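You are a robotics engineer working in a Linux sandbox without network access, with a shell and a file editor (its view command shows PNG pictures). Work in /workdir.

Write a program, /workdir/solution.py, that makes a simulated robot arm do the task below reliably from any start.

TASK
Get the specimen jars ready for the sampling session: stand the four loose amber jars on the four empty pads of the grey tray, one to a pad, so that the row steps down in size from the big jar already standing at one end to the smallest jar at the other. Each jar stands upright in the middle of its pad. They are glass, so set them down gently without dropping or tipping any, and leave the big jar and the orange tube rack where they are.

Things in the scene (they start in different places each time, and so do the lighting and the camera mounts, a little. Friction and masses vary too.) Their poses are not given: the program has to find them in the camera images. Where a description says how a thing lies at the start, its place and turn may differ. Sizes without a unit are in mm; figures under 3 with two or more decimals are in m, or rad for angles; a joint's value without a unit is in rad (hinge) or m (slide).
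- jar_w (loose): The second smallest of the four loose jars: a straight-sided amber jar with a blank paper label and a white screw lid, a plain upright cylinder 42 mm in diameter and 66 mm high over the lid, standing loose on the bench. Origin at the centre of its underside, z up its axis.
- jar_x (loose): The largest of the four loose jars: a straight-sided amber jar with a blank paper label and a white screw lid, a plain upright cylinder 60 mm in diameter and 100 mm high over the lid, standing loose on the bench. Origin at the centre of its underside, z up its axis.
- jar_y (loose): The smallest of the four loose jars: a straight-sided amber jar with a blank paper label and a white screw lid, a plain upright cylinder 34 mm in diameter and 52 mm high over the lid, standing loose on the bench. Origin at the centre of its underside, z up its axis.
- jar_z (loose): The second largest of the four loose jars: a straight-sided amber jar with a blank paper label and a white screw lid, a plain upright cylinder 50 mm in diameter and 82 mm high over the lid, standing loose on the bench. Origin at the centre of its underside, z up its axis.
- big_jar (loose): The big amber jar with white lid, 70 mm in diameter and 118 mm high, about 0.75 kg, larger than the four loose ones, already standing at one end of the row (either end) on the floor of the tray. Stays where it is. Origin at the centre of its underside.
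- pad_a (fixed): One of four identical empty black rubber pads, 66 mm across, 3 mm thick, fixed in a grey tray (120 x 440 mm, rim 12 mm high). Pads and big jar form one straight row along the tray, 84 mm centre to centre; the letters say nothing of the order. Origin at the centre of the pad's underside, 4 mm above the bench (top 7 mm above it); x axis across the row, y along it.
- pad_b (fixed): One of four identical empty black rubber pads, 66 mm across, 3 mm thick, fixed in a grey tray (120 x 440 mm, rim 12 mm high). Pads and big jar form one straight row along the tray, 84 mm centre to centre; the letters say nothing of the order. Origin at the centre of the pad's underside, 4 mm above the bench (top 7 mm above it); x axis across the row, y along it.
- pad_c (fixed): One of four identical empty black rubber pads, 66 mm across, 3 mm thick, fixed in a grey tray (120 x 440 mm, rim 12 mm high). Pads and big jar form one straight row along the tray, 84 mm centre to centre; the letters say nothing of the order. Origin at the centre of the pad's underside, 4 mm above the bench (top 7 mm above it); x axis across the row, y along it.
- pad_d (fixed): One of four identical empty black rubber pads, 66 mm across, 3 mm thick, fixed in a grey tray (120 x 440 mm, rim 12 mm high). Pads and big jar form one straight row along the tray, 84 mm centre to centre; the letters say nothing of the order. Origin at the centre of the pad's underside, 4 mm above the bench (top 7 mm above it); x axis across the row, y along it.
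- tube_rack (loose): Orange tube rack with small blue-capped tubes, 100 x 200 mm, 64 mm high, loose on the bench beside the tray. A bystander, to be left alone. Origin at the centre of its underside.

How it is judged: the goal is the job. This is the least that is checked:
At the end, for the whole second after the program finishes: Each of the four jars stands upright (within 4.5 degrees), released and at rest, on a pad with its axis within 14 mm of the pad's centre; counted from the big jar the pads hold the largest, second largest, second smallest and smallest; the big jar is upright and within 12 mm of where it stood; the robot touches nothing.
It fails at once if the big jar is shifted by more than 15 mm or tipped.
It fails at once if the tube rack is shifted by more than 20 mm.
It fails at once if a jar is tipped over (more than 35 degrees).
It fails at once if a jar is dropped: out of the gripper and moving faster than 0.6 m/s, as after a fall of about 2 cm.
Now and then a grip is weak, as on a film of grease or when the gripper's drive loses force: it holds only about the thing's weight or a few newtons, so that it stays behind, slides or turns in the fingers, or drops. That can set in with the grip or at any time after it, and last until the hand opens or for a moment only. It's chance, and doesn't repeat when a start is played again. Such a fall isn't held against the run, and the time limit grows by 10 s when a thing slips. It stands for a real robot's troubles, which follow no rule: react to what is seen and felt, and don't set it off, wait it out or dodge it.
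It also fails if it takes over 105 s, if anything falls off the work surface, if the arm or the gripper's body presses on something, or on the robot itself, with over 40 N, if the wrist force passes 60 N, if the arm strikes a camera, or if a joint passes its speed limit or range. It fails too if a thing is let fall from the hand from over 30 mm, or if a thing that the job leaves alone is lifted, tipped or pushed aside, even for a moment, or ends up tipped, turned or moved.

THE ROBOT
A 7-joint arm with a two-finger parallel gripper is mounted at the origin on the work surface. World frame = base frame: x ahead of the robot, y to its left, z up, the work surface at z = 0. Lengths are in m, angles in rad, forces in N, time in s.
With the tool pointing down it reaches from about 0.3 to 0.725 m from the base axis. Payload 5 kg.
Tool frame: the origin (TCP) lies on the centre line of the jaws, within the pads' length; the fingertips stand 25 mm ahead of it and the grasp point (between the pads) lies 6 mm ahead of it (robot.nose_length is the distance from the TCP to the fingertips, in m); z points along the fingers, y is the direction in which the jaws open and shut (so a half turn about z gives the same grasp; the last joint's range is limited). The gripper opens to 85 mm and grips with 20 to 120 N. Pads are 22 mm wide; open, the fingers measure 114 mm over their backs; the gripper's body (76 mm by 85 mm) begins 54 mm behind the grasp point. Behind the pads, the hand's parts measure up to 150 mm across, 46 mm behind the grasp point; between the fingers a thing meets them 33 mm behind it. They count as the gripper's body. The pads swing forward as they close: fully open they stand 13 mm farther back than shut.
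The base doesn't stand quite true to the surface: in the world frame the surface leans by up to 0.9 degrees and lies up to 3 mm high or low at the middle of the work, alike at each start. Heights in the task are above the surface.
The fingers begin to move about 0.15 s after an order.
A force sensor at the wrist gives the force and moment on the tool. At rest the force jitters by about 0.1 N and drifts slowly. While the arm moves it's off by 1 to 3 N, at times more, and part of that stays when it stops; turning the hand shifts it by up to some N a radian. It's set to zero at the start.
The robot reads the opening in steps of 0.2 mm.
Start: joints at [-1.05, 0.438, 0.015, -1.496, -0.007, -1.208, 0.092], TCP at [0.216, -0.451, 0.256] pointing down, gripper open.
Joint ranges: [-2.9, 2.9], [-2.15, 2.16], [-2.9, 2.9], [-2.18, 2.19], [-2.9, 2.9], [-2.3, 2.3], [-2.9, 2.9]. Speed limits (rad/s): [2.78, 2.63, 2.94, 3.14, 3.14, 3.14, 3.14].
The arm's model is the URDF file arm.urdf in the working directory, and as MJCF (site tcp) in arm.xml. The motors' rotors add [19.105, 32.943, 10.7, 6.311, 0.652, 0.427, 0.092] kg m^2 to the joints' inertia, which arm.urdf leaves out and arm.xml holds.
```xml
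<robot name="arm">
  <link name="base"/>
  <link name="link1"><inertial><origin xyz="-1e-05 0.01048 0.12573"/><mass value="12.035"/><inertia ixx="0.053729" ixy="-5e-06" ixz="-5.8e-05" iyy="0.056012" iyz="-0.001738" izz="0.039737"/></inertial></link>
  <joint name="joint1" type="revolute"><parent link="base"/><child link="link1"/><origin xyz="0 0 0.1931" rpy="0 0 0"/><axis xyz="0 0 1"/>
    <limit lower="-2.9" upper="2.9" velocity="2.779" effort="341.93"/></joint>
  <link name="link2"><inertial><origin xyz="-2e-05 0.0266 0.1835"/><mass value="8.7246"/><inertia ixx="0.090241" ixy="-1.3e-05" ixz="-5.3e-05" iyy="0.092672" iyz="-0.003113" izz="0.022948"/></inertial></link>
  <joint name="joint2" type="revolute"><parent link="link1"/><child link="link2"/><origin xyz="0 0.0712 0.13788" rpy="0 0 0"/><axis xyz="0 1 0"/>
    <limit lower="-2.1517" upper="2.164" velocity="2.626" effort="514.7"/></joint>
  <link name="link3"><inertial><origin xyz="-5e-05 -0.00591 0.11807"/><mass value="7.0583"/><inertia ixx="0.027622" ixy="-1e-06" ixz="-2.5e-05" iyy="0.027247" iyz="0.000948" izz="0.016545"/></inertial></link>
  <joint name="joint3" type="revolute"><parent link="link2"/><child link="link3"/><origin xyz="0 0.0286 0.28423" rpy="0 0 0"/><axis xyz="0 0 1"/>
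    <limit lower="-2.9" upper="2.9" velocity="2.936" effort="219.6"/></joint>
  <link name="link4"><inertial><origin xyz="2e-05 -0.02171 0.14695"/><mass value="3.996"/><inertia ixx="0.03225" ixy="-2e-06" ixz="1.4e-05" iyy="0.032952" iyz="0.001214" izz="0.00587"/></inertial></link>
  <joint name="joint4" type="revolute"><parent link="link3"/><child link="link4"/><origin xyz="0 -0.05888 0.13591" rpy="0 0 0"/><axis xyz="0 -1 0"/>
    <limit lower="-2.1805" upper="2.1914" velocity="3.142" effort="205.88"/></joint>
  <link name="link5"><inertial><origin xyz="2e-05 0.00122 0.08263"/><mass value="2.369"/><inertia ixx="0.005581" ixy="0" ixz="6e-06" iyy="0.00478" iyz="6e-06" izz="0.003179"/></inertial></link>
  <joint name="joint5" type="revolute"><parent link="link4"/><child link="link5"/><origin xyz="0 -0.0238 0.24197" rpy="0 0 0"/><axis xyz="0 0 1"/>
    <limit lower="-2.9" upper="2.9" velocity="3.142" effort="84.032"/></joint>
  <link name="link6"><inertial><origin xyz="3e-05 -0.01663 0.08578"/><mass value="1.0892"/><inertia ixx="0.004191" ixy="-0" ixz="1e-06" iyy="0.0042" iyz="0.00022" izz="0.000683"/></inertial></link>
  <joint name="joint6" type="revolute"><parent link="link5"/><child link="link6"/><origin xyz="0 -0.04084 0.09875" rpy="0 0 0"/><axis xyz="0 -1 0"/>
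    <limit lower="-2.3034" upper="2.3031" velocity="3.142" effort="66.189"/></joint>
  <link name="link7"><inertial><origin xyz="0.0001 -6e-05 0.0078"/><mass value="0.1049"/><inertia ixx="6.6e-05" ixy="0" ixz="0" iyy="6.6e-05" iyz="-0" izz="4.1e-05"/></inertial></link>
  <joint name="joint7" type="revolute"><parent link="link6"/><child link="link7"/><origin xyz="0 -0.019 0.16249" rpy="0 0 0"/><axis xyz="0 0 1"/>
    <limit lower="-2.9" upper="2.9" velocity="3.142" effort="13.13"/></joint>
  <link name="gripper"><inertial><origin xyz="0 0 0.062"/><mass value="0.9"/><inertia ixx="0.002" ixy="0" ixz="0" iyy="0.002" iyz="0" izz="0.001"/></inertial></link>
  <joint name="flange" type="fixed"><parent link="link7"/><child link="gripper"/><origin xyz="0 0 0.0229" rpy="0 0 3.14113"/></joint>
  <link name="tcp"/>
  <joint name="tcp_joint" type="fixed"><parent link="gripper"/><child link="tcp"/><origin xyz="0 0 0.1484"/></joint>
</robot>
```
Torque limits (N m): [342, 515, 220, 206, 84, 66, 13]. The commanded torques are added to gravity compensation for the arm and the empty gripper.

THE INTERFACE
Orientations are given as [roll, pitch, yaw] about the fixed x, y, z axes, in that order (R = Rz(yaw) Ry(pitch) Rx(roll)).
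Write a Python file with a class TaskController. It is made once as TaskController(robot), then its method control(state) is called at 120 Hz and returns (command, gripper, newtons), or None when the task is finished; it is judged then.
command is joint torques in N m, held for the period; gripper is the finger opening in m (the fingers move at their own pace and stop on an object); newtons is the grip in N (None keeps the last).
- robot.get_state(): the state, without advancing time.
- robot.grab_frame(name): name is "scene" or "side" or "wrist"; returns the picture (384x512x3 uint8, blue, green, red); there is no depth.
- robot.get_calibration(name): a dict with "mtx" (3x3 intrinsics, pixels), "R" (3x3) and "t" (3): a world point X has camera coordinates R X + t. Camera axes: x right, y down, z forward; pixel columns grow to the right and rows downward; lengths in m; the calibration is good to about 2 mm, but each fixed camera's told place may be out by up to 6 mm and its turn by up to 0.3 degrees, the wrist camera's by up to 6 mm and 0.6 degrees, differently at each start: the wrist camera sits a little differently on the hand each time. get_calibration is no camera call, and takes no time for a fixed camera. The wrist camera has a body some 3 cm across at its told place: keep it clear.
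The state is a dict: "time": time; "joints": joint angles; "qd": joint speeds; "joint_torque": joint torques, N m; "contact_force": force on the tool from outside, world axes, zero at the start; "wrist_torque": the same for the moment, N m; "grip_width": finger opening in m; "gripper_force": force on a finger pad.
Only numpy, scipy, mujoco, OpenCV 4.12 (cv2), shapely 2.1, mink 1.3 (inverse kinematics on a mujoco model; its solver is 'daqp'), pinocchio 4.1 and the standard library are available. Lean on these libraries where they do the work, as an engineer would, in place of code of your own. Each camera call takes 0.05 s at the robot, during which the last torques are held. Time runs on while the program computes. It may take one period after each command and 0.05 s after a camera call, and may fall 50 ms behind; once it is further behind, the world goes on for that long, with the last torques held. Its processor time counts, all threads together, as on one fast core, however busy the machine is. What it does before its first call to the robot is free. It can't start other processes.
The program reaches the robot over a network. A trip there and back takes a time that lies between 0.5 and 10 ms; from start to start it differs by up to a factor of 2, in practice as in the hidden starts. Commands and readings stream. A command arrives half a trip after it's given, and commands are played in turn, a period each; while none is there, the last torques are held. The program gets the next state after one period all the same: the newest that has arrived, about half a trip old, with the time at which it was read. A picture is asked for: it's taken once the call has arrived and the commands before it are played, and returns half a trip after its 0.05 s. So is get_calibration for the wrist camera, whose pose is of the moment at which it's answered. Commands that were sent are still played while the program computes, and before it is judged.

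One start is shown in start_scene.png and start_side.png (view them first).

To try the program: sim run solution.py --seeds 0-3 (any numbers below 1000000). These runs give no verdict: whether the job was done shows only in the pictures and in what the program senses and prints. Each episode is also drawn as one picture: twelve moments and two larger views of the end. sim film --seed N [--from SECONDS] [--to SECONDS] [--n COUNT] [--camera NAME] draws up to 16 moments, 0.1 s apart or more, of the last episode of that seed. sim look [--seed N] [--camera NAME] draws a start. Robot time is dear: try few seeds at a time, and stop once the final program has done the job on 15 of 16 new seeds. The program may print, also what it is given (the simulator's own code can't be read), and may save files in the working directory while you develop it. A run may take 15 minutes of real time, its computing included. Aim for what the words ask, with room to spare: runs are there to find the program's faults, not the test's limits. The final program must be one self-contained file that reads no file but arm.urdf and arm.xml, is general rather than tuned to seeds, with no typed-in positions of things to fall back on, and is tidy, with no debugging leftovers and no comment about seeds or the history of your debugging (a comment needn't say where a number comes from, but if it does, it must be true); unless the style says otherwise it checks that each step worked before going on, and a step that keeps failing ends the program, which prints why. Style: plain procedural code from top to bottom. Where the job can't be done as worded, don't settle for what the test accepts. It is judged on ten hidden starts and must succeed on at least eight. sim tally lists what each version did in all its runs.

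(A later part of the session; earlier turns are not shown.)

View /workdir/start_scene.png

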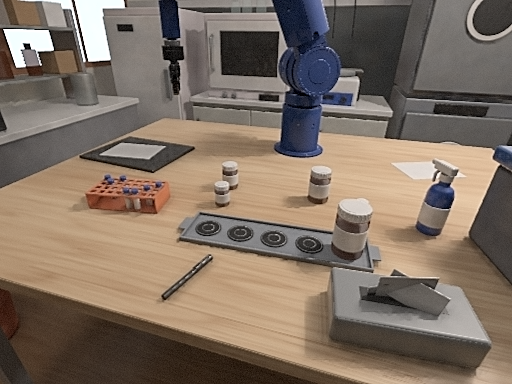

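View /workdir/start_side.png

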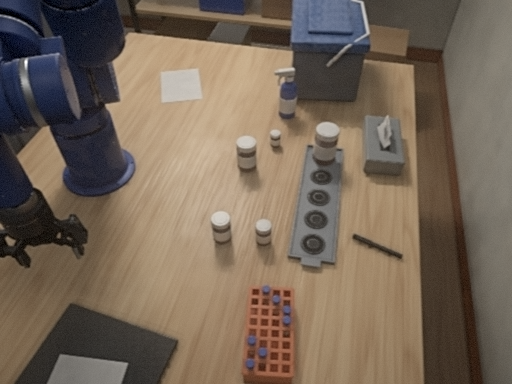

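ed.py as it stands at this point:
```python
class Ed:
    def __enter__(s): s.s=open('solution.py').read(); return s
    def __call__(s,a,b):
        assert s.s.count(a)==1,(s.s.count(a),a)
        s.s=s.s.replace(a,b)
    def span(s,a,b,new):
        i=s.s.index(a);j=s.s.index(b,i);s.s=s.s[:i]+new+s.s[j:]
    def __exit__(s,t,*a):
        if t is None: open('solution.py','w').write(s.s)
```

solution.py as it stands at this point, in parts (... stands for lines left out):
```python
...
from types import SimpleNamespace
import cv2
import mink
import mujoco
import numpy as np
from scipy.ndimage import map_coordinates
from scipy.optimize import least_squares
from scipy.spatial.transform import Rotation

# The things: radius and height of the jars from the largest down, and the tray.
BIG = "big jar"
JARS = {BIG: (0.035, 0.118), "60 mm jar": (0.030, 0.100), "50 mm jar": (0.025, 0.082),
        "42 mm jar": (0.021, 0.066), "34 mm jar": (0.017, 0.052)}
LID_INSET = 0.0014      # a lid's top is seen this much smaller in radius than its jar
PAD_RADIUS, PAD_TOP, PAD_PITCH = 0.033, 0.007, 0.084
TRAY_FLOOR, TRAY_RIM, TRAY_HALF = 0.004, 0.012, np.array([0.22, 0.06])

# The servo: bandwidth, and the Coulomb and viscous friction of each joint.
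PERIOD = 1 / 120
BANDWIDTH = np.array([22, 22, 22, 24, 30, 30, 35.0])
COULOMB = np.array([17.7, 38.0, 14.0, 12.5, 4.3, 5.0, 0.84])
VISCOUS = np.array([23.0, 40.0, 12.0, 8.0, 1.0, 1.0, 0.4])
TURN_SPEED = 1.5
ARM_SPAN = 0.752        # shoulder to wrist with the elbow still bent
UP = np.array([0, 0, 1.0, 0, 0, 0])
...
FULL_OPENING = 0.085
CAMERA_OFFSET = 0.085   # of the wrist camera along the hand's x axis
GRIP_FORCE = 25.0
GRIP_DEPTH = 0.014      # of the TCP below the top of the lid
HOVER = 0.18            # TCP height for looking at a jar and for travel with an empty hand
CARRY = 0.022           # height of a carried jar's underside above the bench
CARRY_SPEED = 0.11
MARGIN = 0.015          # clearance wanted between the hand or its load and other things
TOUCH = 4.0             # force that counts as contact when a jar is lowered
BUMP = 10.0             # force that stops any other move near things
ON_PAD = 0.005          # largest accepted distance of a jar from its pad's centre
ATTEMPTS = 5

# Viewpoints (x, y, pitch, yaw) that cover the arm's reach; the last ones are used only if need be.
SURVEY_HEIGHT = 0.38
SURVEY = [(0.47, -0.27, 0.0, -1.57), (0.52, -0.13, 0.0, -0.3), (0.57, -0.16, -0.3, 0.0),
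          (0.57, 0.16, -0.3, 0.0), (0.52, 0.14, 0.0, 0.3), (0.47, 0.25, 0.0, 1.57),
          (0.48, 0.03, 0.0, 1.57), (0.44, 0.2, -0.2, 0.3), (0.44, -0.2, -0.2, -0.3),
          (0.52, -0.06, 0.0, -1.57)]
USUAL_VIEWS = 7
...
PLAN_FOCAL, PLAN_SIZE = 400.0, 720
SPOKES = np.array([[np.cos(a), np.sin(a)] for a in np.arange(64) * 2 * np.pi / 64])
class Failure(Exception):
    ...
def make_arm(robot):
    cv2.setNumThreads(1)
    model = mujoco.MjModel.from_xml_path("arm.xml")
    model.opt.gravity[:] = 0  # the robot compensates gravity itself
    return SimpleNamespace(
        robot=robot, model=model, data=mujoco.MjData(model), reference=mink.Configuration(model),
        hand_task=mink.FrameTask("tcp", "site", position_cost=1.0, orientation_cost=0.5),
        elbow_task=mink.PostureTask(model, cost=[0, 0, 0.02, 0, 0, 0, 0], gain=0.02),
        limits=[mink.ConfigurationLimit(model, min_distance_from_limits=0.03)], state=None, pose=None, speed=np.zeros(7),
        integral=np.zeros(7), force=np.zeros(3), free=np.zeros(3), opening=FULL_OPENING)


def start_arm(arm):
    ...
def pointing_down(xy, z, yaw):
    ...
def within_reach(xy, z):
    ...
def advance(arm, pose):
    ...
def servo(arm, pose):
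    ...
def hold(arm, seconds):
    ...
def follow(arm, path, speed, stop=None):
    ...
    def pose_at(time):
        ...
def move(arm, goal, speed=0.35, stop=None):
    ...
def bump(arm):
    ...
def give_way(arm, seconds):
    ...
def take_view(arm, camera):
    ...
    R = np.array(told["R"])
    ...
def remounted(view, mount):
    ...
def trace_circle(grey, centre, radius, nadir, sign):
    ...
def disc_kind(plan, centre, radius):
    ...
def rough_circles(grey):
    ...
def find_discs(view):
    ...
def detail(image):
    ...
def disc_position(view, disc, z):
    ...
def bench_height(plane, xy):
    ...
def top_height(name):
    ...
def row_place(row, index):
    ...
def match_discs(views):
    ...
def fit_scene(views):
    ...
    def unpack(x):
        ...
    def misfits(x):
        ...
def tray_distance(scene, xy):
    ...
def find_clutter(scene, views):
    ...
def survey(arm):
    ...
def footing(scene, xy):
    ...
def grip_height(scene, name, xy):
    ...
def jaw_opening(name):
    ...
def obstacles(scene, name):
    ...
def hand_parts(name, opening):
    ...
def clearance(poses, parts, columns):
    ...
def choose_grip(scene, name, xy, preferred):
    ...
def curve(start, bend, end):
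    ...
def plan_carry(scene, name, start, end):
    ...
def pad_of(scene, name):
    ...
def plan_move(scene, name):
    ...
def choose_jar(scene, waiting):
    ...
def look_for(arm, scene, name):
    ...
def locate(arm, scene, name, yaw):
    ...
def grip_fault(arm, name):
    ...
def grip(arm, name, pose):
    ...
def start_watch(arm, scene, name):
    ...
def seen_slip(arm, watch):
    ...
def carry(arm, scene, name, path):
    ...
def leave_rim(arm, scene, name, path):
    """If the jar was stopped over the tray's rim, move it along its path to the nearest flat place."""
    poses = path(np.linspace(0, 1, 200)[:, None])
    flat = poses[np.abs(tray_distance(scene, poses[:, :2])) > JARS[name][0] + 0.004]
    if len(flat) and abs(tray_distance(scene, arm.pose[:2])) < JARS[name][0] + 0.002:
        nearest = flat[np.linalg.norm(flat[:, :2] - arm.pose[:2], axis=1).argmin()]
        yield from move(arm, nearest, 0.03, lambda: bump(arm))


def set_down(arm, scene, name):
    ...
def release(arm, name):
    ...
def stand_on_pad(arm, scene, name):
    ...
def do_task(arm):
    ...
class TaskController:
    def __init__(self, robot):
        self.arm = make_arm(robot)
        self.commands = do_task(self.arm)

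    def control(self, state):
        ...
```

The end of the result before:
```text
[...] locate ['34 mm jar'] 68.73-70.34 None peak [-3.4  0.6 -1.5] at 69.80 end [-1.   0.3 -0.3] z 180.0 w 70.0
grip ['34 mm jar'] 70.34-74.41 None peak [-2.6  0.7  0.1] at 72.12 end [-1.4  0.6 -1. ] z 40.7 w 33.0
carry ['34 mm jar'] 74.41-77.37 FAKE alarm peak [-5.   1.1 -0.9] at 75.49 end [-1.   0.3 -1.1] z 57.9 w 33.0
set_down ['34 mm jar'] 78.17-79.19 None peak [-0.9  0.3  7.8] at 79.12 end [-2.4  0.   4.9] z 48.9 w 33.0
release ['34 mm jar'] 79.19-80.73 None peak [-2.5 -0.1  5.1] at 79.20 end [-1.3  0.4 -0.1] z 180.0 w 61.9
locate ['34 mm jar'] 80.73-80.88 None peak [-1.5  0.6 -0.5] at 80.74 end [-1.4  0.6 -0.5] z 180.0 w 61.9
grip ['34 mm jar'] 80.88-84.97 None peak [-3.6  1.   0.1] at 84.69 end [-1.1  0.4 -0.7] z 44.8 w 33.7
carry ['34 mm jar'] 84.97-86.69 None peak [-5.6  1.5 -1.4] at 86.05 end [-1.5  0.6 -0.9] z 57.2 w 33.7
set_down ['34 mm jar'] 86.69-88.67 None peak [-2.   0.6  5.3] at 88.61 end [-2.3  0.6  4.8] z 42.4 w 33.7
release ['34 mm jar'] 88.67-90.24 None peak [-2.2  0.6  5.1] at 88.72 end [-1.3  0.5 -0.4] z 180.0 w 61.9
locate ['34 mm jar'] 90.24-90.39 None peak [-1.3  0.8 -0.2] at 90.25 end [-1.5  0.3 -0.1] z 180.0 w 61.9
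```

```bash
cd /workdir; sim film --seed 9 --from 78.5 --to 81 --n 8 --camera wrist
```

```text
picture: /workdir/pics/part_0_9.png
```

View /workdir/pics/part_0_9.png

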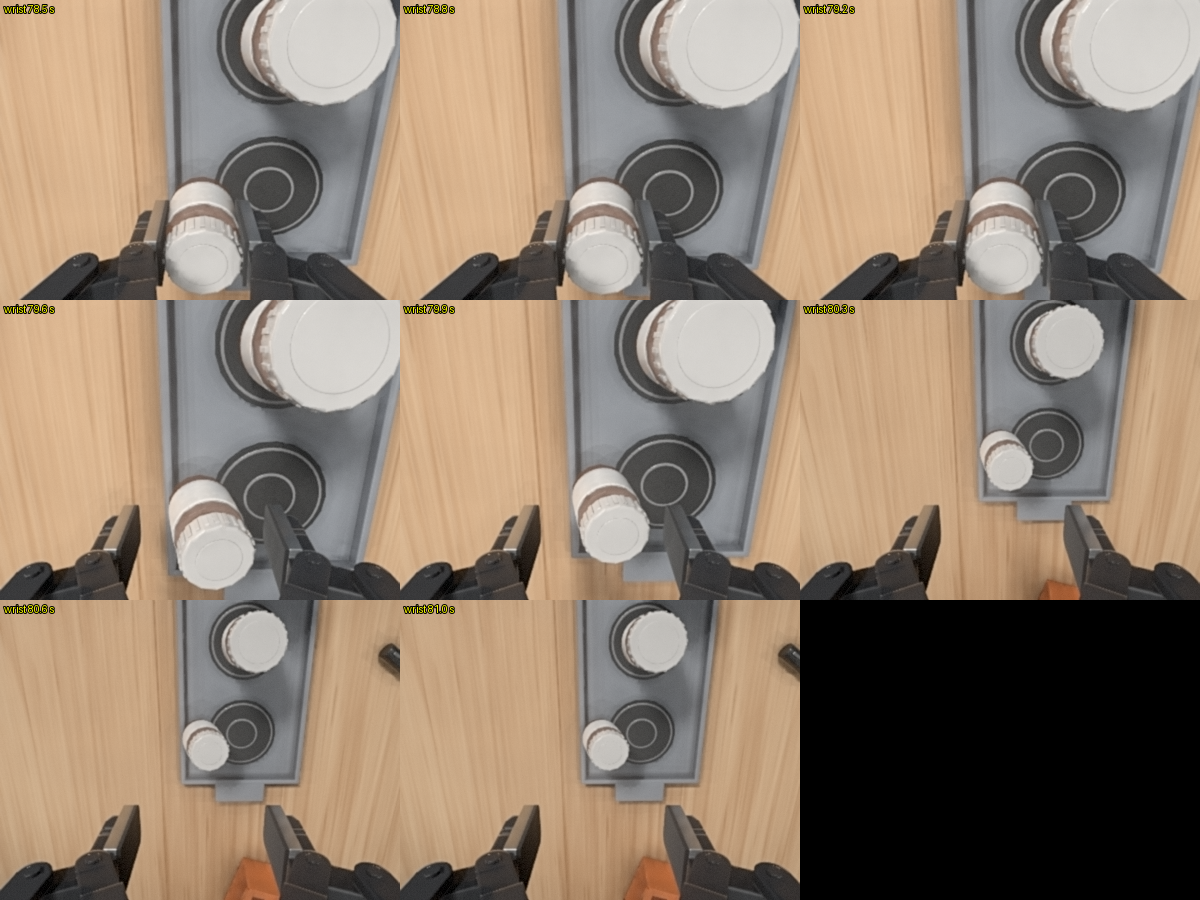

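```bash
cd /workdir; python3 - <<'E'
from ed import Ed
with Ed() as e:
    e.span("    flat = poses[","        nearest =",'''    keep_off = JARS[name][0] + RIM_MARGIN
    flat = poses[np.abs(tray_distance(scene, poses[:, :2])) > keep_off]
    if len(flat) and abs(tray_distance(scene, arm.pose[:2])) < keep_off:
''')
    e("TRAY_FLOOR, TRAY_RIM, TRAY_HALF = 0.004, 0.012, np.array([0.22, 0.06])","TRAY_FLOOR, TRAY_HALF = 0.004, np.array([0.22, 0.06])")
    e("TOUCH = 4.0 ","RIM_MARGIN = 0.012      # least gap between a jar being set down and the tray's outline\nTOUCH = 4.0 ")
    e("    cv2.setNumThreads(1)\n","")
    e("        self.arm = make_arm(robot)","        cv2.setNumThreads(1)\n        self.arm = make_arm(robot)")
E
cat solution.py; awk 'length>115' solution.py
```

```text
"""Stand four jars on the pads of the tray, stepping down in size from the big jar.

The wrist camera surveys the bench; one least-squares fit gives the jars, the row of pads,
the lean of the bench and the camera's true mount. The jars are then moved, largest first:
look, grip, carry low, lower until contact is felt, release, look again.

Steps that take time are generators which yield one robot command per control period.
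A hand pose is the vector [x, y, z, roll, pitch, yaw] of the TCP. Units: m, rad, N, s.
"""
from types import SimpleNamespace

import cv2
import mink
import mujoco
import numpy as np
from scipy.ndimage import map_coordinates
from scipy.optimize import least_squares
from scipy.spatial.transform import Rotation

# The things: radius and height of the jars from the largest down, and the tray.
BIG = "big jar"
JARS = {BIG: (0.035, 0.118), "60 mm jar": (0.030, 0.100), "50 mm jar": (0.025, 0.082),
        "42 mm jar": (0.021, 0.066), "34 mm jar": (0.017, 0.052)}
LID_INSET = 0.0014      # a lid's top is seen this much smaller in radius than its jar
PAD_RADIUS, PAD_TOP, PAD_PITCH = 0.033, 0.007, 0.084
TRAY_FLOOR, TRAY_HALF = 0.004, np.array([0.22, 0.06])

# The servo: bandwidth, and the Coulomb and viscous friction of each joint.
PERIOD = 1 / 120
BANDWIDTH = np.array([22, 22, 22, 24, 30, 30, 35.0])
COULOMB = np.array([17.7, 38.0, 14.0, 12.5, 4.3, 5.0, 0.84])
VISCOUS = np.array([23.0, 40.0, 12.0, 8.0, 1.0, 1.0, 0.4])
TURN_SPEED = 1.5
ARM_SPAN = 0.752        # shoulder to wrist with the elbow still bent
UP = np.array([0, 0, 1.0, 0, 0, 0])

# The handling.
FULL_OPENING = 0.085
CAMERA_OFFSET = 0.085   # of the wrist camera along the hand's x axis
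GRIP_FORCE = 25.0
GRIP_DEPTH = 0.014      # of the TCP below the top of the lid
HOVER = 0.18            # TCP height for looking at a jar and for travel with an empty hand
CARRY = 0.022           # height of a carried jar's underside above the bench
CARRY_SPEED = 0.11
MARGIN = 0.015          # clearance wanted between the hand or its load and other things
RIM_MARGIN = 0.012      # least gap between a jar being set down and the tray's outline
TOUCH = 4.0             # force that counts as contact when a jar is lowered
BUMP = 10.0             # force that stops any other move near things
ON_PAD = 0.005          # largest accepted distance of a jar from its pad's centre
ATTEMPTS = 5

# Viewpoints (x, y, pitch, yaw) that cover the arm's reach; the last ones are used only if need be.
SURVEY_HEIGHT = 0.38
SURVEY = [(0.47, -0.27, 0.0, -1.57), (0.52, -0.13, 0.0, -0.3), (0.57, -0.16, -0.3, 0.0),
          (0.57, 0.16, -0.3, 0.0), (0.52, 0.14, 0.0, 0.3), (0.47, 0.25, 0.0, 1.57),
          (0.48, 0.03, 0.0, 1.57), (0.44, 0.2, -0.2, 0.3), (0.44, -0.2, -0.2, -0.3),
          (0.52, -0.06, 0.0, -1.57)]
USUAL_VIEWS = 7

# Pictures are warped to those of a camera looking straight down, where level discs are circles.
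PLAN_FOCAL, PLAN_SIZE = 400.0, 720
SPOKES = np.array([[np.cos(a), np.sin(a)] for a in np.arange(64) * 2 * np.pi / 64])


class Failure(Exception):
    """A step has failed for good; the message says why."""


# ---------------------------------------------------------------- motion

def make_arm(robot):
    model = mujoco.MjModel.from_xml_path("arm.xml")
    model.opt.gravity[:] = 0  # the robot compensates gravity itself
    return SimpleNamespace(
        robot=robot, model=model, data=mujoco.MjData(model), reference=mink.Configuration(model),
        hand_task=mink.FrameTask("tcp", "site", position_cost=1.0, orientation_cost=0.5),
        elbow_task=mink.PostureTask(model, cost=[0, 0, 0.02, 0, 0, 0, 0], gain=0.02),
        limits=[mink.ConfigurationLimit(model, min_distance_from_limits=0.03)], state=None, pose=None, speed=np.zeros(7),
        integral=np.zeros(7), force=np.zeros(3), free=np.zeros(3), opening=FULL_OPENING)


def start_arm(arm):
    """Start the reference motion from where the arm stands."""
    arm.reference.update(arm.state["joints"])
    arm.elbow_task.set_target(arm.state["joints"])
    hand = arm.reference.get_transform_frame_to_world("tcp", "site")
    roll, pitch, yaw = Rotation.from_matrix(hand.rotation().as_matrix()).as_euler("xyz")
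    arm.pose = np.r_[hand.translation(), roll % (2 * np.pi), pitch, yaw]


def pointing_down(xy, z, yaw):
    return np.array([xy[0], xy[1], z, np.pi, 0.0, yaw])


def within_reach(xy, z):
    """The point drawn in towards the base as far as a downward hand at height z needs."""
    limit = np.sqrt(ARM_SPAN ** 2 - z ** 2)
    return xy * min(1.0, limit / np.linalg.norm(xy))


def advance(arm, pose):
    """Move the joint reference on by one period, to `pose`; returns its acceleration."""
    arm.pose, before = pose, arm.speed
    arm.hand_task.set_target(mink.SE3.from_rotation_and_translation(
        mink.SO3.from_rpy_radians(*pose[3:]), pose[:3]))
    arm.speed = mink.solve_ik(arm.reference, [arm.hand_task, arm.elbow_task], PERIOD, "daqp",
                              damping=1e-6, limits=arm.limits)
    arm.reference.integrate_inplace(arm.speed, PERIOD)
    return (arm.speed - before) / PERIOD


def servo(arm, pose):
    """One period of computed-torque control towards `pose`."""
    acceleration = advance(arm, pose)
    speed = arm.speed
    error = arm.reference.q - speed * PERIOD - arm.state["joints"]
    arm.integral += 3.0 * PERIOD * error
    data = arm.data
    data.qpos[:], data.qvel[:] = arm.state["joints"], speed
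    data.qacc[:] = (acceleration + BANDWIDTH ** 2 * (error + arm.integral)
                    + 1.6 * BANDWIDTH * (speed - arm.state["qd"]))
    mujoco.mj_inverse(arm.model, data)
    torque = data.qfrc_inverse + COULOMB * np.tanh(speed / 0.006) + VISCOUS * speed
    yield torque, arm.opening, GRIP_FORCE
    arm.force += 0.5 * (arm.state["contact_force"] - arm.force)


def hold(arm, seconds):
    for _ in range(round(seconds / PERIOD)):
        yield from servo(arm, arm.pose)


def follow(arm, path, speed, stop=None):
    """Run along path(0..1) at up to `speed`. If stop() gives a reason, brake and return it."""
    shares = np.linspace(0, 1, 201)
    steps = np.diff(path(shares[:, None]), axis=0)
    cruise = np.maximum(np.linalg.norm(steps[:, :3], axis=1) / speed, np.abs(steps[:, 3:]).max(axis=1) / TURN_SPEED)
    cruise = np.r_[0, np.cumsum(cruise + 1e-6)]  # time to each share of the path at full speed
    ramp = 0.35 + 0.6 * speed
    seconds = max(cruise[-1], ramp) + ramp
    times = np.linspace(0, seconds, 2001)
    progress = np.cumsum(1 - np.cos(np.pi * np.minimum(np.minimum(times, seconds - times) / ramp, 1)))
    phases = np.interp(progress / progress[-1] * cruise[-1], cruise, shares)

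    def pose_at(time):
        return path(np.interp(time, times, phases))

    yield from servo(arm, arm.pose)
    clock, started = 0.0, arm.state["time"]
    while clock < seconds:
        reason = stop() if stop else None
        while clock < arm.state["time"] - started - 1.5 * PERIOD:  # periods spent on a picture
            clock += PERIOD
            advance(arm, pose_at(clock))
        if reason:
            for share in np.linspace(1, 0, 4 + int(30 * np.abs(arm.speed).max())):
                clock += share * PERIOD
                yield from servo(arm, pose_at(clock))
            return reason
        clock += PERIOD
        yield from servo(arm, pose_at(clock))
    return None


def move(arm, goal, speed=0.35, stop=None):
    """Move in a straight line."""
    start = arm.pose
    if np.abs(goal - start).max() < 1e-6:
        return None
    return (yield from follow(arm, lambda s: start + s * (goal - start), speed, stop))


def bump(arm):
    """A reason to stop if the force on the hand is far from what it was with the hand free."""
    return "the hand met something" if np.linalg.norm(arm.force - arm.free) > BUMP else None


def give_way(arm, seconds):
    """Hold still, but rise while something pushes the hand up."""
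    for _ in range(round(seconds / PERIOD)):
        rise = np.clip(0.0003 * (arm.force[2] - arm.free[2] - 1.5), 0, 0.006)
        yield from servo(arm, arm.pose + UP * rise * PERIOD)


# ---------------------------------------------------------------- vision

def take_view(arm, camera):
    """A picture with its camera's intrinsics K, rotation R (world to camera) and centre C."""
    image = arm.robot.grab_frame(camera)
    told = arm.robot.get_calibration(camera)
    R = np.array(told["R"])
    return SimpleNamespace(image=image, K=np.array(told["mtx"]), R=R, C=-R.T @ told["t"])


def remounted(view, mount):
    """The view with a mount correction (turn, shift; in camera axes) applied."""
    return SimpleNamespace(image=view.image, K=view.K, R=cv2.Rodrigues(mount[:3])[0] @ view.R,
                           C=view.C + view.R.T @ mount[3:])


def trace_circle(grey, centre, radius, nadir, sign):
    """Refine a circle around a bright (sign 1) or dark (sign -1) disc.

    A lid is traced only where its top is seen against the background, not above its own side.
    Returns the centre, the radius and the share of the outline that fits.
    """
    design = np.c_[SPOKES, np.ones(len(SPOKES))]
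    for reach in (2 + 0.08 * radius, 2.5, 2.0):
        steps = np.arange(-reach, reach, 0.25)
        points = centre + SPOKES[:, None] * (radius + steps)[:, None]
        profile = map_coordinates(grey, [points[..., 1], points[..., 0]], order=1, output=float)
        slope = cv2.GaussianBlur(-sign * np.gradient(profile, 0.25, axis=1), (7, 1), 2)
        peak = slope.argmax(axis=1)
        outline = (SPOKES @ (nadir - centre) - radius < 0.05 * PLAN_FOCAL) | (sign < 0)
        edge = outline & (slope.max(axis=1) > 2.5) & (peak > 0) & (peak < len(steps) - 1)
        if edge.sum() < 16:
            return centre, radius, 0.0
        weight = edge * 1.0
        for _ in range(5):
            change = np.linalg.lstsq(design * weight[:, None], steps[peak] * weight, rcond=None)[0]
            misfit = steps[peak] - design @ change
            weight = edge / np.hypot(1, misfit / 0.5)
        centre, radius = centre + change[:2], radius + change[2]
    return centre, radius, np.sum(edge & (np.abs(misfit) < 0.6 + 0.015 * radius)) / outline.sum()


def disc_kind(plan, centre, radius):
    """1 for the even white of a lid, -1 for the black of a pad, otherwise 0."""
    points = (centre + SPOKES[:, None] * radius * np.array([[0.2], [0.6], [0.7]])).reshape(-1, 2)
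    column, row = np.clip(points, 0, PLAN_SIZE - 1).astype(int).T
    colours = plan[row, column].astype(float)
    blue, _, red = np.median(colours, axis=0)
    spread = np.percentile(np.abs(colours[:, 0] - blue), 80)
    if blue > 105 and blue > 0.8 * red and spread < 40:
        return 1
    return -1 if red < 105 and blue > 0.75 * red else 0


def rough_circles(grey):
    """Circles (centre, radius, sign) that just fit in bright or dark blobs, over a range of thresholds."""
    small = cv2.resize(grey, None, fx=0.5, fy=0.5, interpolation=cv2.INTER_AREA)
    for sign, levels in ((1, range(230, 99, -13)), (-1, range(40, 121, 20))):
        for level in levels:
            blobs = (small > level if sign > 0 else small < level).astype(np.uint8)
            depth = cv2.distanceTransform(blobs, cv2.DIST_L2, 5)
            peaks = (depth > 4) & (depth < 45) & (depth >= cv2.dilate(depth, np.ones((15, 15), np.uint8)))
            for x, y in cv2.connectedComponentsWithStats(peaks.astype(np.uint8))[3][1:]:
                yield np.array([x, y]) * 2 + 0.5, 2 * depth[round(y), round(x)] + 1, sign


def find_discs(view):
    """Lids and pads in a wrist view: name, ray to the centre (camera axes), radius per unit depth."""
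    nadir = PLAN_SIZE / 2 + 1.3 * PLAN_FOCAL * view.R[2, :2] / view.R[2, 2]
    to_plan = np.array([[PLAN_FOCAL, 0, -nadir[0]], [0, PLAN_FOCAL, -nadir[1]], [0, 0, -1]])
    plan = cv2.warpPerspective(view.image, to_plan @ view.R.T @ np.linalg.inv(view.K),
                               (PLAN_SIZE, PLAN_SIZE), borderValue=(90, 130, 170))
    # An opening of the blue channel wipes out the thin light rings on the pads.
    grey = cv2.morphologyEx(plan[..., 0], cv2.MORPH_OPEN,
                            cv2.getStructuringElement(cv2.MORPH_ELLIPSE, (5, 5)))
    shapes = {1: {name: (r - LID_INSET, h + TRAY_FLOOR) for name, (r, h) in JARS.items()},
              -1: {"pad": (PAD_RADIUS, PAD_TOP)}}
    discs = []
    for centre, radius, sign in rough_circles(grey):
        known = any(np.linalg.norm(centre - d.centre) < d.size * PLAN_FOCAL for d in discs)
        if known or disc_kind(plan, centre, radius) != sign:
            continue
        centre, radius, fit = trace_circle(grey, centre, radius, nadir, sign)
        size = radius / PLAN_FOCAL
        for name, (true_radius, height) in shapes[sign].items():
            if fit > 0.75 and abs(np.log(size * (view.C[2] - height) / true_radius)) < 0.1:
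                ray = view.R @ np.r_[(centre - nadir) / PLAN_FOCAL, -1]
                discs.append(SimpleNamespace(name=name, centre=centre, ray=ray, size=size))
    return discs


def detail(image):
    """The picture's edges, without its slow changes of brightness."""
    grey = np.log(image[..., 0].astype(np.float32) + 10)
    return cv2.GaussianBlur(grey, (0, 0), 1.5) - cv2.GaussianBlur(grey, (0, 0), 6)


def disc_position(view, disc, z):
    """Where the disc's centre is if it lies at height z."""
    ray = view.R.T @ disc.ray
    return view.C[:2] + ray[:2] * (z - view.C[2]) / ray[2]


def bench_height(plane, xy):
    """The plane is given by its height at the middle of the reach and its two slopes."""
    return plane[0] + (xy - np.array([0.5, 0.0])) @ plane[1:]


def top_height(name):
    """Height of a disc above the bench at the start."""
    return PAD_TOP if name == "pad" else JARS[name][1] + (TRAY_FLOOR if name == BIG else 0.0)


def row_place(row, index):
    """Centre of a place in the row (x, y, heading); place 0 is the big jar's."""
    return row[:2] + index * PAD_PITCH * np.array([np.cos(row[2]), np.sin(row[2])])


def match_discs(views):
    """First guesses for the jars and the row, and the sightings that agree with them."""
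    seen = [SimpleNamespace(view=i, disc=d, xy=disc_position(v, d, top_height(d.name)))
            for i, v in enumerate(views) for d in v.discs]
    jars, sightings = {}, []
    for name in JARS:
        own = [s for s in seen if s.disc.name == name]
        groups = [[s for s in own if np.linalg.norm(s.xy - other.xy) < 0.03] for other in own]
        group = max(groups, key=len, default=[])
        # One sighting will do for the big jar, which the row of pads bears out, or as a last resort.
        if len(group) < (1 if name == BIG or len(views) == len(SURVEY) else 2):
            raise Failure(f"the {name} was not found")
        jars[name] = np.mean([s.xy for s in group], axis=0)
        sightings += group
    pads = [s for s in seen if s.disc.name == "pad" and np.linalg.norm(s.xy - jars[BIG]) < 4.5 * PAD_PITCH]
    if len(pads) < 4:
        raise Failure("the pads were not found")
    along = np.median([(s.xy - jars[BIG]) / np.linalg.norm(s.xy - jars[BIG]) for s in pads], axis=0)
< truncated lines 321-367 >
...ls - xy, axis=1) - JARS[n][0] for n, xy in scene.jars.items()], axis=0)
    to_tray = tray_distance(scene, cells)
    cells = cells[(np.minimum(to_jars, to_tray) < 0.13) & (to_jars > 0.025) & (to_tray > 0.01)]
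    levels = np.arange(0.03, 0.25, 0.03)
    points = np.array([np.c_[cells, np.full(len(cells), z)] for z in levels])
    solid = np.ones(points.shape[:2], bool)
    for view in views:
        pixels = (points - view.C) @ view.R.T @ view.K.T
        pixels = np.round(pixels[..., :2] / pixels[..., 2:]).astype(int)
        inside = np.all((pixels >= 0) & (pixels < view.image.shape[1::-1]), axis=-1)
        colour = np.log(cv2.blur(view.image, (3, 3))[pixels[inside][:, 1], pixels[inside][:, 0]] + 5.0)
        tint = colour[:, :2] - colour[:, 2:]
        if len(tint):
            solid[inside] &= np.any(np.abs(tint - np.median(tint, axis=0)) > [0.2, 0.1], axis=1)
    tops = 0.03 * (1 + np.logical_and.accumulate(solid).sum(axis=0))
    return np.c_[cells, np.full(len(cells), 0.008), tops][solid[0]]


def survey(arm):
    """Look over the bench until the five jars and the four pads are found."""
    fixed_views = [take_view(arm, "scene"), take_view(arm, "side")]
    views = []
    for x, y, pitch, yaw in SURVEY:
        yield from move(arm, np.array([x, y, SURVEY_HEIGHT, np.pi, pitch, yaw]), speed=0.45)
        yield from hold(arm, 0.15)
        view = take_view(arm, "wrist")
        view.discs = find_discs(view)
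        views.append(view)
        if len(views) < USUAL_VIEWS:
            continue
        try:
            scene = fit_scene(views)
        except Failure:
            if len(views) == len(SURVEY):
                raise
            continue
        scene.clutter = find_clutter(scene, fixed_views + [remounted(v, scene.mount) for v in views])
        return scene


# ---------------------------------------------------------------- planning

def footing(scene, xy):
    """World height of what a jar at xy stands on: a pad, the tray's floor or the bench."""
    on_pad = any(np.linalg.norm(xy - row_place(scene.row, i)) < PAD_RADIUS for i in range(1, 5))
    raised = PAD_TOP if on_pad else TRAY_FLOOR if tray_distance(scene, xy) < 0 else 0.0
    return bench_height(scene.plane, xy) + raised


def grip_height(scene, name, xy):
    return footing(scene, xy) + JARS[name][1] - GRIP_DEPTH


def jaw_opening(name):
    return min(2 * JARS[name][0] + 0.028, FULL_OPENING)


def obstacles(scene, name):
    """Columns (x, y, radius, top) of everything but the named jar."""
    jars = [[*xy, JARS[n][0], footing(scene, xy) + JARS[n][1]] for n, xy in scene.jars.items() if n != name]
    return np.vstack([jars, scene.clutter])


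def hand_parts(name, opening):
    """The hand and its jar as upright prisms: x offset, half sizes in x and y, rounding, underside."""
    radius, height = JARS[name]
    return np.array([[0.0, 0.0, 0.0, radius, GRIP_DEPTH - height],          # jar
                     [0.0, 0.014, opening / 2 + 0.015, 0.0, -0.025],        # fingers
                     [0.0, 0.020, opening / 2 + 0.028, 0.0, 0.010],         # finger joints
                     [0.0, 0.020, 0.075, 0.0, 0.028],                       # linkage
                     [0.0, 0.038, 0.043, 0.0, 0.048],                       # body
                     [CAMERA_OFFSET, 0.020, 0.020, 0.0, 0.095]])            # camera


def clearance(poses, parts, columns):
    """For each downward pose, the least distance between the parts and the columns."""
    dx, dy = columns[:, 0] - poses[:, :1], columns[:, 1] - poses[:, 1:2]
    c, s = np.cos(poses[:, 5:]), np.sin(poses[:, 5:])
    offset, half_x, half_y, rounding, underside = parts.T[:, :, None, None]
    beside = np.hypot(np.maximum(np.abs(c * dx + s * dy - offset) - half_x, 0),
                      np.maximum(np.abs(c * dy - s * dx) - half_y, 0)) - rounding - columns[:, 2]
    above = poses[:, 2:3] + underside - columns[:, 3]
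    return np.maximum(beside, above).min(axis=(0, 2))


def choose_grip(scene, name, xy, preferred):
    """The pose for gripping a jar at xy that leaves the open fingers room, and that room."""
    yaws = preferred + np.radians(np.arange(-270, 271, 7.5))
    yaws = yaws[np.abs(yaws - np.arctan2(xy[1], xy[0])) < 2.5]  # range of the last joint
    z = grip_height(scene, name, xy)
    poses = np.array([pointing_down(xy, z, yaw) for yaw in yaws])
    room = clearance(poses, hand_parts(name, jaw_opening(name))[1:], obstacles(scene, name))
    best = np.argmax(np.minimum(room, 1.5 * MARGIN) - 0.003 * np.abs(yaws - preferred))
    return poses[best], room[best]


def curve(start, bend, end):
    """The quadratic Bezier curve from one pose to another."""
    return lambda s: (1 - s) ** 2 * start + 2 * s * (1 - s) * bend + s ** 2 * end


def plan_carry(scene, name, start, end):
    """The lowest, then the straightest, clear curve between two grip poses, and its height."""
    parts, columns = hand_parts(name, 2 * JARS[name][0]), obstacles(scene, name)
    shares = np.linspace(0, 1, 30)[:, None]
    shifts = np.mgrid[-0.28:0.281:0.04, -0.28:0.281:0.04].reshape(2, -1).T
    for height in np.arange(CARRY, 0.16, 0.03):
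        a, b = start.copy(), end.copy()
        for pose in (a, b):
            pose[2] += bench_height(scene.plane, pose[:2]) + height - footing(scene, pose[:2])
        wanted = min(MARGIN, 0.9 * clearance(np.array([a, b]), parts, columns).min())
        for shift in sorted(shifts, key=np.linalg.norm):
            path = curve(a, (a + b) / 2 + np.r_[shift, 0, 0, 0, 0], b)
            poses = path(shares)
            reach = np.linalg.norm(poses[:, :2], axis=1)
            in_reach = reach.min() > min(0.37, reach[0] - 0.002) and reach.max() < max(0.7, reach[-1] + 0.002)
            if in_reach and clearance(poses, parts, columns).min() >= wanted:
                return path, height
    return None, np.inf


def pad_of(scene, name):
    return row_place(scene.row, list(JARS).index(name))


def plan_move(scene, name):
    """Where to grip a jar, how to carry it to its pad, and a cost: 0 if roomy and low, inf if barred."""
    across = scene.row[2] % np.pi  # with this yaw the jaws open across the row
    end, room_at_pad = choose_grip(scene, name, pad_of(scene, name), across)
    start, room = choose_grip(scene, name, scene.jars[name], end[5])
    path, height = plan_carry(scene, name, start, end)
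    room = min(room, room_at_pad)
    cost = height - CARRY + 20 * max(MARGIN - room, 0) if room > 0 else np.inf
    return SimpleNamespace(grip=start, path=path, cost=cost)


def choose_jar(scene, waiting):
    """The largest waiting jar that is easy to move, or else the least awkward one."""
    costs = {}
    for name in waiting:
        costs[name] = plan_move(scene, name).cost
        if costs[name] == 0:
            break
    return min(costs, key=costs.get)


# ---------------------------------------------------------------- handling

def look_for(arm, scene, name):
    """Take a picture from here; if it shows the jar standing, note its place and return True."""
    yield from hold(arm, 0.15)
    view = remounted(take_view(arm, "wrist"), scene.mount)
    for disc in find_discs(view):
        if disc.name == name:
            xy = disc_position(view, disc, JARS[name][1])
            scene.jars[name] = disc_position(view, disc, footing(scene, xy) + JARS[name][1])
            return True
    return False


def locate(arm, scene, name, yaw):
    """Find the jar from above its last known place, from higher up and other sides if need be."""
    for height, turn in ((HOVER, 0.0), (0.28, 0.0), (SURVEY_HEIGHT, -0.8 * np.sign(yaw))):
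        yield from move(arm, pointing_down(within_reach(scene.jars[name], height), height, yaw + turn))
        if (yield from look_for(arm, scene, name)):
            return
    raise Failure(f"the {name} is no longer to be seen standing upright")


def grip_fault(arm, name):
    """What the fingers feel to be wrong with the grip, or None."""
    if abs(arm.state["grip_width"] - 2 * JARS[name][0]) > 0.004:
        return f"the fingers are {arm.state['grip_width'] * 1000:.0f} mm apart"
    if arm.state["gripper_force"] < 0.4 * GRIP_FORCE:
        return "the grip is weak"
    return None


def grip(arm, name, pose):
    """Come down around the jar and close on it. Returns what went wrong, or None."""
    arm.opening = jaw_opening(name)
    yield from move(arm, pointing_down(pose, HOVER, pose[5]))
    arm.free = arm.force.copy()
    trouble = yield from move(arm, pose, 0.12, lambda: bump(arm))
    if trouble:
        return trouble
    if np.linalg.norm(arm.data.site("tcp").xpos - pose[:3]) > 0.004:
        return "the hand did not get there"
    diameter = 2 * JARS[name][0]
    arm.opening = diameter + 0.002
    yield from hold(arm, 0.25)
    arm.free = arm.force.copy()
    # The pads swing forward as they close, so close slowly and let the hand rise meanwhile.
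    for opening in np.linspace(diameter + 0.002, diameter - 0.004, 84):
        arm.opening = opening
        yield from servo(arm, arm.pose + UP * 0.003 * PERIOD)
    arm.opening = 0.0
    yield from give_way(arm, 0.3)
    return grip_fault(arm, name)


def start_watch(arm, scene, name):
    """Note how the edge of the gripped jar's lid looks to the wrist camera."""
    view = remounted(take_view(arm, "wrist"), scene.mount)
    radius, yaw = JARS[name][0], arm.pose[5]
    edge = arm.pose[:3] + [radius * np.cos(yaw), radius * np.sin(yaw), GRIP_DEPTH]
    pixel = view.K @ view.R @ (edge - view.C)
    column, row = np.round(pixel[:2] / pixel[2]).astype(int)
    window = np.s_[row - 55:row + 27, column - 45:column + 45]
    sight_line = np.array([[radius + s * (CAMERA_OFFSET - radius), 0, 0.012, 0, GRIP_DEPTH - 0.03 + s * 0.13]
                           for s in np.linspace(0, 1, 8)])
    return SimpleNamespace(window=window, patch=detail(view.image[window])[15:-15, 15:-15],
                           sight_line=sight_line, columns=obstacles(scene, name), due=0.0)


def seen_slip(arm, watch):
    """Every so often, if nothing blocks the view, check that the lid has not moved in the picture."""
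    if arm.state["time"] < watch.due or clearance(arm.pose[None], watch.sight_line, watch.columns)[0] < 0.005:
        return None
    watch.due = arm.state["time"] + 0.13
    window = detail(arm.robot.grab_frame("wrist")[watch.window])
    arm.state = arm.robot.get_state()
    _, likeness, _, corner = cv2.minMaxLoc(cv2.matchTemplate(window, watch.patch, cv2.TM_CCOEFF_NORMED))
    moved = likeness < 0.5 or np.abs(np.subtract(corner, 15)).max() > 4
    return "it slipped in the fingers" if moved else None


def carry(arm, scene, name, path):
    """Lift the gripped jar and take it along the path. Returns what went wrong, or None."""
    watch = start_watch(arm, scene, name)
    trouble = yield from move(arm, path(0.0), 0.05, lambda: grip_fault(arm, name))
    if trouble:
        return trouble
    return (yield from follow(arm, path, CARRY_SPEED,
                              lambda: grip_fault(arm, name) or bump(arm) or seen_slip(arm, watch)))


def leave_rim(arm, scene, name, path):
    """If the jar was stopped over the tray's rim, move it along its path to the nearest flat place."""
    poses = path(np.linspace(0, 1, 200)[:, None])
    keep_off = JARS[name][0] + RIM_MARGIN
    flat = poses[np.abs(tray_distance(scene, poses[:, :2])) > keep_off]
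    if len(flat) and abs(tray_distance(scene, arm.pose[:2])) < keep_off:
        nearest = flat[np.linalg.norm(flat[:, :2] - arm.pose[:2], axis=1).argmin()]
        yield from move(arm, nearest, 0.03, lambda: bump(arm))


def set_down(arm, scene, name):
    """Lower the jar slowly until it is felt to stand. Returns what went wrong, or None."""
    standing = grip_height(scene, name, arm.pose[:2])
    yield from give_way(arm, 0.15)
    hanging = min(arm.force[2], arm.free[2] + TOUCH)
    speed = 0.0
    while arm.pose[2] > standing - 0.005:
        if arm.force[2] - hanging > TOUCH:
            yield from hold(arm, 0.08)
            if arm.force[2] - hanging > 0.75 * TOUCH:
                return None
            speed = 0.0
        wanted = np.interp(arm.pose[2] - standing, [0.003, 0.006, 0.025, 0.04], [0.005, 0.012, 0.012, 0.04])
        speed = min(speed + 0.1 * PERIOD, wanted)
        yield from servo(arm, arm.pose - UP * speed * PERIOD)
    return "no contact was felt on setting it down"


def release(arm, name):
    """Open the fingers and leave straight up."""
    arm.opening = jaw_opening(name)
    for _ in range(20):
        yield from hold(arm, 0.1)
        if arm.state["grip_width"] > arm.opening - 0.003:
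            yield from move(arm, pointing_down(arm.pose, HOVER, arm.pose[5]), 0.2)
            return
    raise Failure("the fingers do not open")


def stand_on_pad(arm, scene, name):
    """Move one jar until it is seen standing in the middle of its pad."""
    yaw = plan_move(scene, name).grip[5]
    for attempt in range(ATTEMPTS + 1):
        yield from locate(arm, scene, name, yaw)
        miss = np.linalg.norm(scene.jars[name] - pad_of(scene, name))
        if miss < ON_PAD:
            print(f"The {name} stands {miss * 1000:.1f} mm from the centre of its pad.")
            return
        if attempt == ATTEMPTS:
            raise Failure(f"the {name} is still off its pad after {ATTEMPTS} attempts")
        plan = plan_move(scene, name)
        if plan.cost == np.inf:
            raise Failure(f"there is no room to move the {name}")
        trouble = yield from grip(arm, name, plan.grip)
        if not trouble:
            trouble = yield from carry(arm, scene, name, plan.path)
            yield from leave_rim(arm, scene, name, plan.path)
            landing = yield from set_down(arm, scene, name)
            trouble = trouble or landing
            scene.jars[name] = arm.pose[:2].copy()
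        if trouble:
            print(f"Trouble with the {name}: {trouble}.")
        yield from release(arm, name)
        yaw = arm.pose[5]


def do_task(arm):
    start_arm(arm)
    try:
        scene = yield from survey(arm)
        waiting = [name for name in JARS if name != BIG]
        while waiting:
            name = choose_jar(scene, waiting)
            yield from stand_on_pad(arm, scene, name)
            waiting.remove(name)
        print("All four jars stand on their pads.")
    except Failure as reason:
        print(f"Stopped: {reason}.")
    yield from hold(arm, 0.2)


class TaskController:
    def __init__(self, robot):
        cv2.setNumThreads(1)
        self.arm = make_arm(robot)
        self.commands = do_task(self.arm)

    def control(self, state):
        self.arm.state = state
        return next(self.commands, None)
        limits=[mink.ConfigurationLimit(model, min_distance_from_limits=0.03)], state=None, pose=None, speed=np.zeros(7),
    cruise = np.maximum(np.linalg.norm(steps[:, :3], axis=1) / speed, np.abs(steps[:, 3:]).max(axis=1) / TURN_SPEED)
```

```bash
cd /workdir; python3 - <<'E'
from ed import Ed
with Ed() as e:
    e("def make_arm(robot):\n",'def make_arm(robot):\n    """The arm\'s state; `force` is the filtered wrist force and `free` its value with the hand unloaded."""\n')
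    e("min_distance_from_limits=0.03)], state=None, pose=None, speed=np.zeros(7),\n        integral=np.zeros(7), force","min_distance_from_limits=0.03)],\n        state=None, pose=None, speed=np.zeros(7), integral=np.zeros(7),\n        force")
    e("/ speed, np.abs(steps[:, 3:])","/ speed,\n                        np.abs(steps[:, 3:])")
    e("The jars are then moved, largest first:\nlook, grip, carry low, lower until contact is felt, release, look again.",
      "The jars are then moved one by one:\nlook, grip, carry low, lower until contact is felt, release, look again. If a grip is felt or\nseen to slip, the jar is put down where it is and picked up afresh.")
    e.span("    for disc in find_discs(view):\n        if disc.name == name:","def locate",'''    places = []
    for disc in find_discs(view):
        if disc.name == name:
            xy = disc_position(view, disc, JARS[name][1])
            places.append(disc_position(view, disc, footing(scene, xy) + JARS[name][1]))
    if places:
        scene.jars[name] = min(places, key=lambda xy: np.linalg.norm(xy - scene.jars[name]))
    return bool(places)


''')
    e.span("    keep_off =","def set_down",'''    is_flat = np.abs(tray_distance(scene, poses[:, :2])) > JARS[name][0] + RIM_MARGIN
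    is_flat[[0, -1]] = True
    distance = np.where(is_flat, np.linalg.norm(poses[:, :2] - arm.pose[:2], axis=1), np.inf)
    if distance.min() > 0.003:
        yield from move(arm, poses[distance.argmin()], 0.03, lambda: bump(arm))


''')
    e('''            yield from leave_rim(arm, scene, name, plan.path)
            landing = yield from set_down(arm, scene, name)
            trouble = trouble or landing
''','''            if arm.state["grip_width"] > 2 * JARS[name][0] - 0.01:  # still between the fingers
                yield from leave_rim(arm, scene, name, plan.path)
                landing = yield from set_down(arm, scene, name)
                trouble = trouble or landing
''')
    e("    sight_line = np.array(","    # The space between the jar and the camera, in the form of hand_parts().\n    sight_line = np.array(")
E
sim run solution.py --seeds 100-103
```

```text
seed 100: ran (70.47 s, 1.08 s of it while the program computed)
  peaks (forces smoothed over 0.04 s; joint_speed as a share of its limit): {'wrist_N': 8.55, 'joint_speed': 0.45}
  printed:
    The 60 mm jar stands 1.2 mm from the centre of its pad.
    Trouble with the 50 mm jar: no contact was felt on setting it down.
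    The 50 mm jar stands 0.9 mm from the centre of its pad.
    The 42 mm jar stands 1.4 mm from the centre of its pad.
    Trouble with the 34 mm jar: the grip is weak.
    The 34 mm jar stands 0.5 mm from the centre of its pad.
    All four jars stand on their pads.
seed 101: ran (73.93 s, 1.3 s of it while the program computed)
  peaks (forces smoothed over 0.04 s; joint_speed as a share of its limit): {'wrist_N': 11.27, 'joint_speed': 0.45}
  printed:
    The 60 mm jar stands 0.1 mm from the centre of its pad.
    Trouble with the 50 mm jar: the grip is weak.
    The 50 mm jar stands 0.8 mm from the centre of its pad.
    The 42 mm jar stands 0.4 mm from the centre of its pad.
    The 34 mm jar stands 0.2 mm from the centre of its pad.
    All four jars stand on their pads.
seed 102: ran (64.78 s, 1.3 s of it while the program computed)
  peaks (forces smoothed over 0.04 s; joint_speed as a share of its limit): {'wrist_N': 8.43, 'joint_speed': 0.45}
  printed:
    The 60 mm jar stands 0.9 mm from the centre of its pad.
    The 50 mm jar stands 1.2 mm from the centre of its pad.
    The 42 mm jar stands 0.8 mm from the centre of its pad.
    The 34 mm jar stands 1.4 mm from the centre of its pad.
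    All four jars stand on their pads.
seed 103: ran (65.02 s, 1.13 s of it while the program computed)
  peaks (forces smoothed over 0.04 s; joint_speed as a share of its limit): {'wrist_N': 8.09, 'joint_speed': 0.47}
  printed:
    The 60 mm jar stands 0.5 mm from the centre of its pad.
    The 42 mm jar stands 0.7 mm from the centre of its pad.
    The 34 mm jar stands 1.0 mm from the centre of its pad.
    The 50 mm jar stands 0.9 mm from the centre of its pad.
    All four jars stand on their pads.
seed 100 drawn, picture: /workdir/pics/film_20_100.png
seed 101 drawn, picture: /workdir/pics/film_20_101.png
seed 102 drawn, picture: /workdir/pics/film_20_102.png
seed 103 drawn, picture: /workdir/pics/film_20_103.png
4 run
```

View /workdir/pics/film_20_100.png

```bash
cd /workdir; sim run solution.py --seeds 104-107
```

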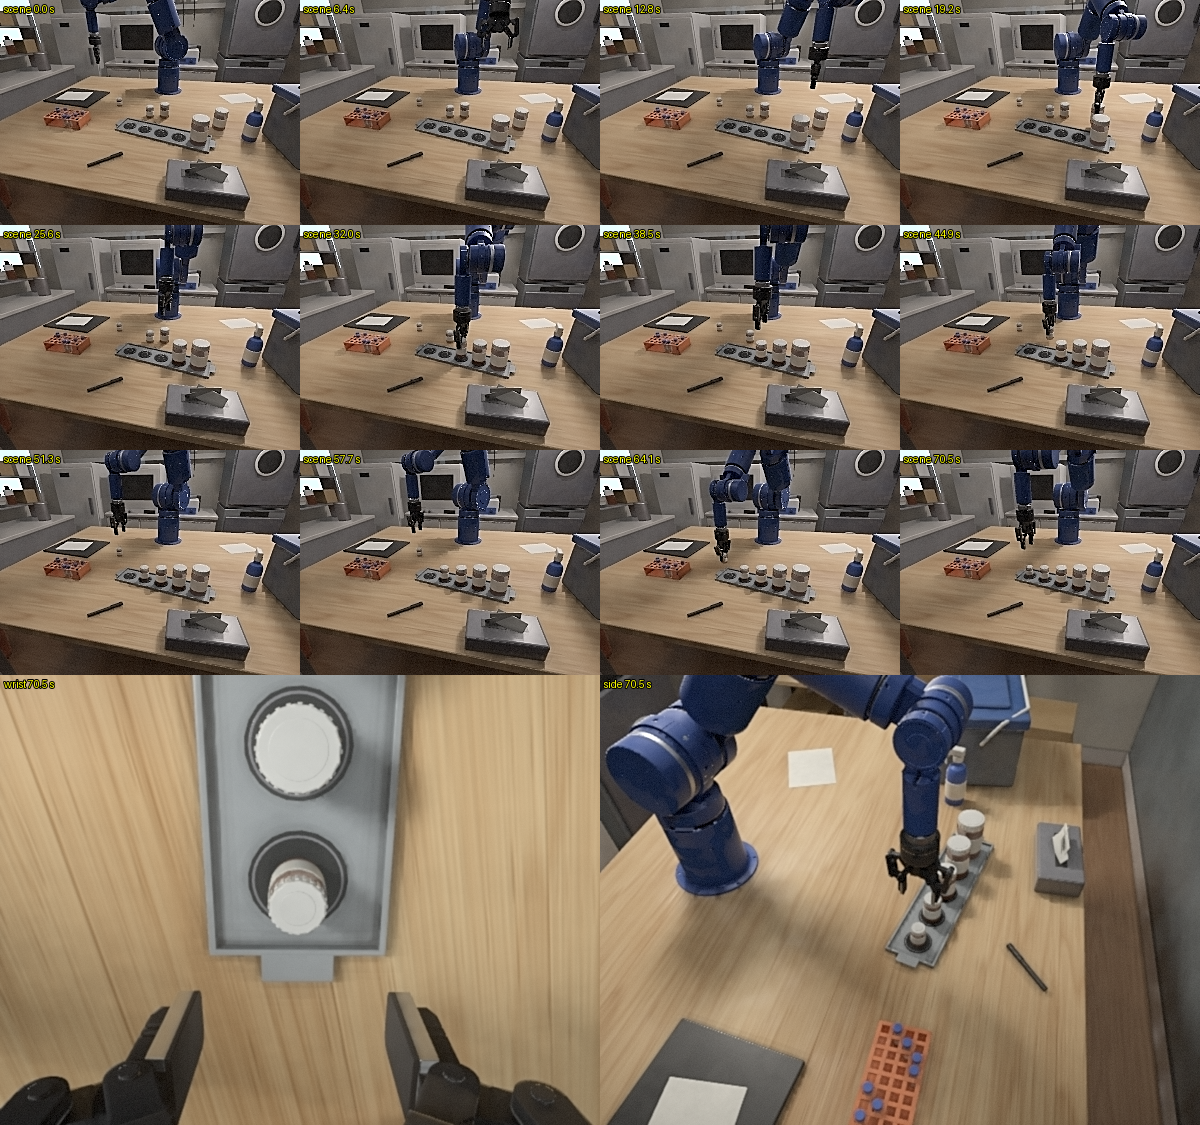

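```text
seed 104: ran (73.64 s, 0.87 s of it while the program computed)
  peaks (forces smoothed over 0.04 s; joint_speed as a share of its limit): {'wrist_N': 6.5, 'joint_speed': 0.45}
  printed:
    The 60 mm jar stands 0.2 mm from the centre of its pad.
    The 50 mm jar stands 0.1 mm from the centre of its pad.
    The 42 mm jar stands 0.3 mm from the centre of its pad.
    Trouble with the 34 mm jar: the grip is weak.
    The 34 mm jar stands 0.0 mm from the centre of its pad.
    All four jars stand on their pads.
seed 105: ran (67.87 s, 1.19 s of it while the program computed)
  peaks (forces smoothed over 0.04 s; joint_speed as a share of its limit): {'wrist_N': 8.89, 'joint_speed': 0.45}
  printed:
    The 60 mm jar stands 1.3 mm from the centre of its pad.
    The 50 mm jar stands 0.4 mm from the centre of its pad.
    The 42 mm jar stands 0.7 mm from the centre of its pad.
    Trouble with the 34 mm jar: the grip is weak.
    The 34 mm jar stands 0.8 mm from the centre of its pad.
    All four jars stand on their pads.
seed 106: ran (68.27 s, 0.97 s of it while the program computed)
  peaks (forces smoothed over 0.04 s; joint_speed as a share of its limit): {'wrist_N': 7.94, 'joint_speed': 0.45}
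  printed:
    The 60 mm jar stands 0.5 mm from the centre of its pad.
    The 50 mm jar stands 0.5 mm from the centre of its pad.
    The 42 mm jar stands 1.4 mm from the centre of its pad.
    The 34 mm jar stands 1.2 mm from the centre of its pad.
    All four jars stand on their pads.
seed 107: ran (69.98 s, 1.1 s of it while the program computed)
  peaks (forces smoothed over 0.04 s; joint_speed as a share of its limit): {'wrist_N': 7.75, 'joint_speed': 0.45}
  printed:
    The 60 mm jar stands 0.9 mm from the centre of its pad.
    Trouble with the 50 mm jar: no contact was felt on setting it down.
    The 50 mm jar stands 1.1 mm from the centre of its pad.
    The 42 mm jar stands 0.8 mm from the centre of its pad.
    Trouble with the 34 mm jar: no contact was felt on setting it down.
    The 34 mm jar stands 1.3 mm from the centre of its pad.
    All four jars stand on their pads.
seed 104 drawn, picture: /workdir/pics/film_24_104.png
seed 105 drawn, picture: /workdir/pics/film_24_105.png
seed 106 drawn, picture: /workdir/pics/film_24_106.png
seed 107 drawn, picture: /workdir/pics/film_24_107.png
4 run
```

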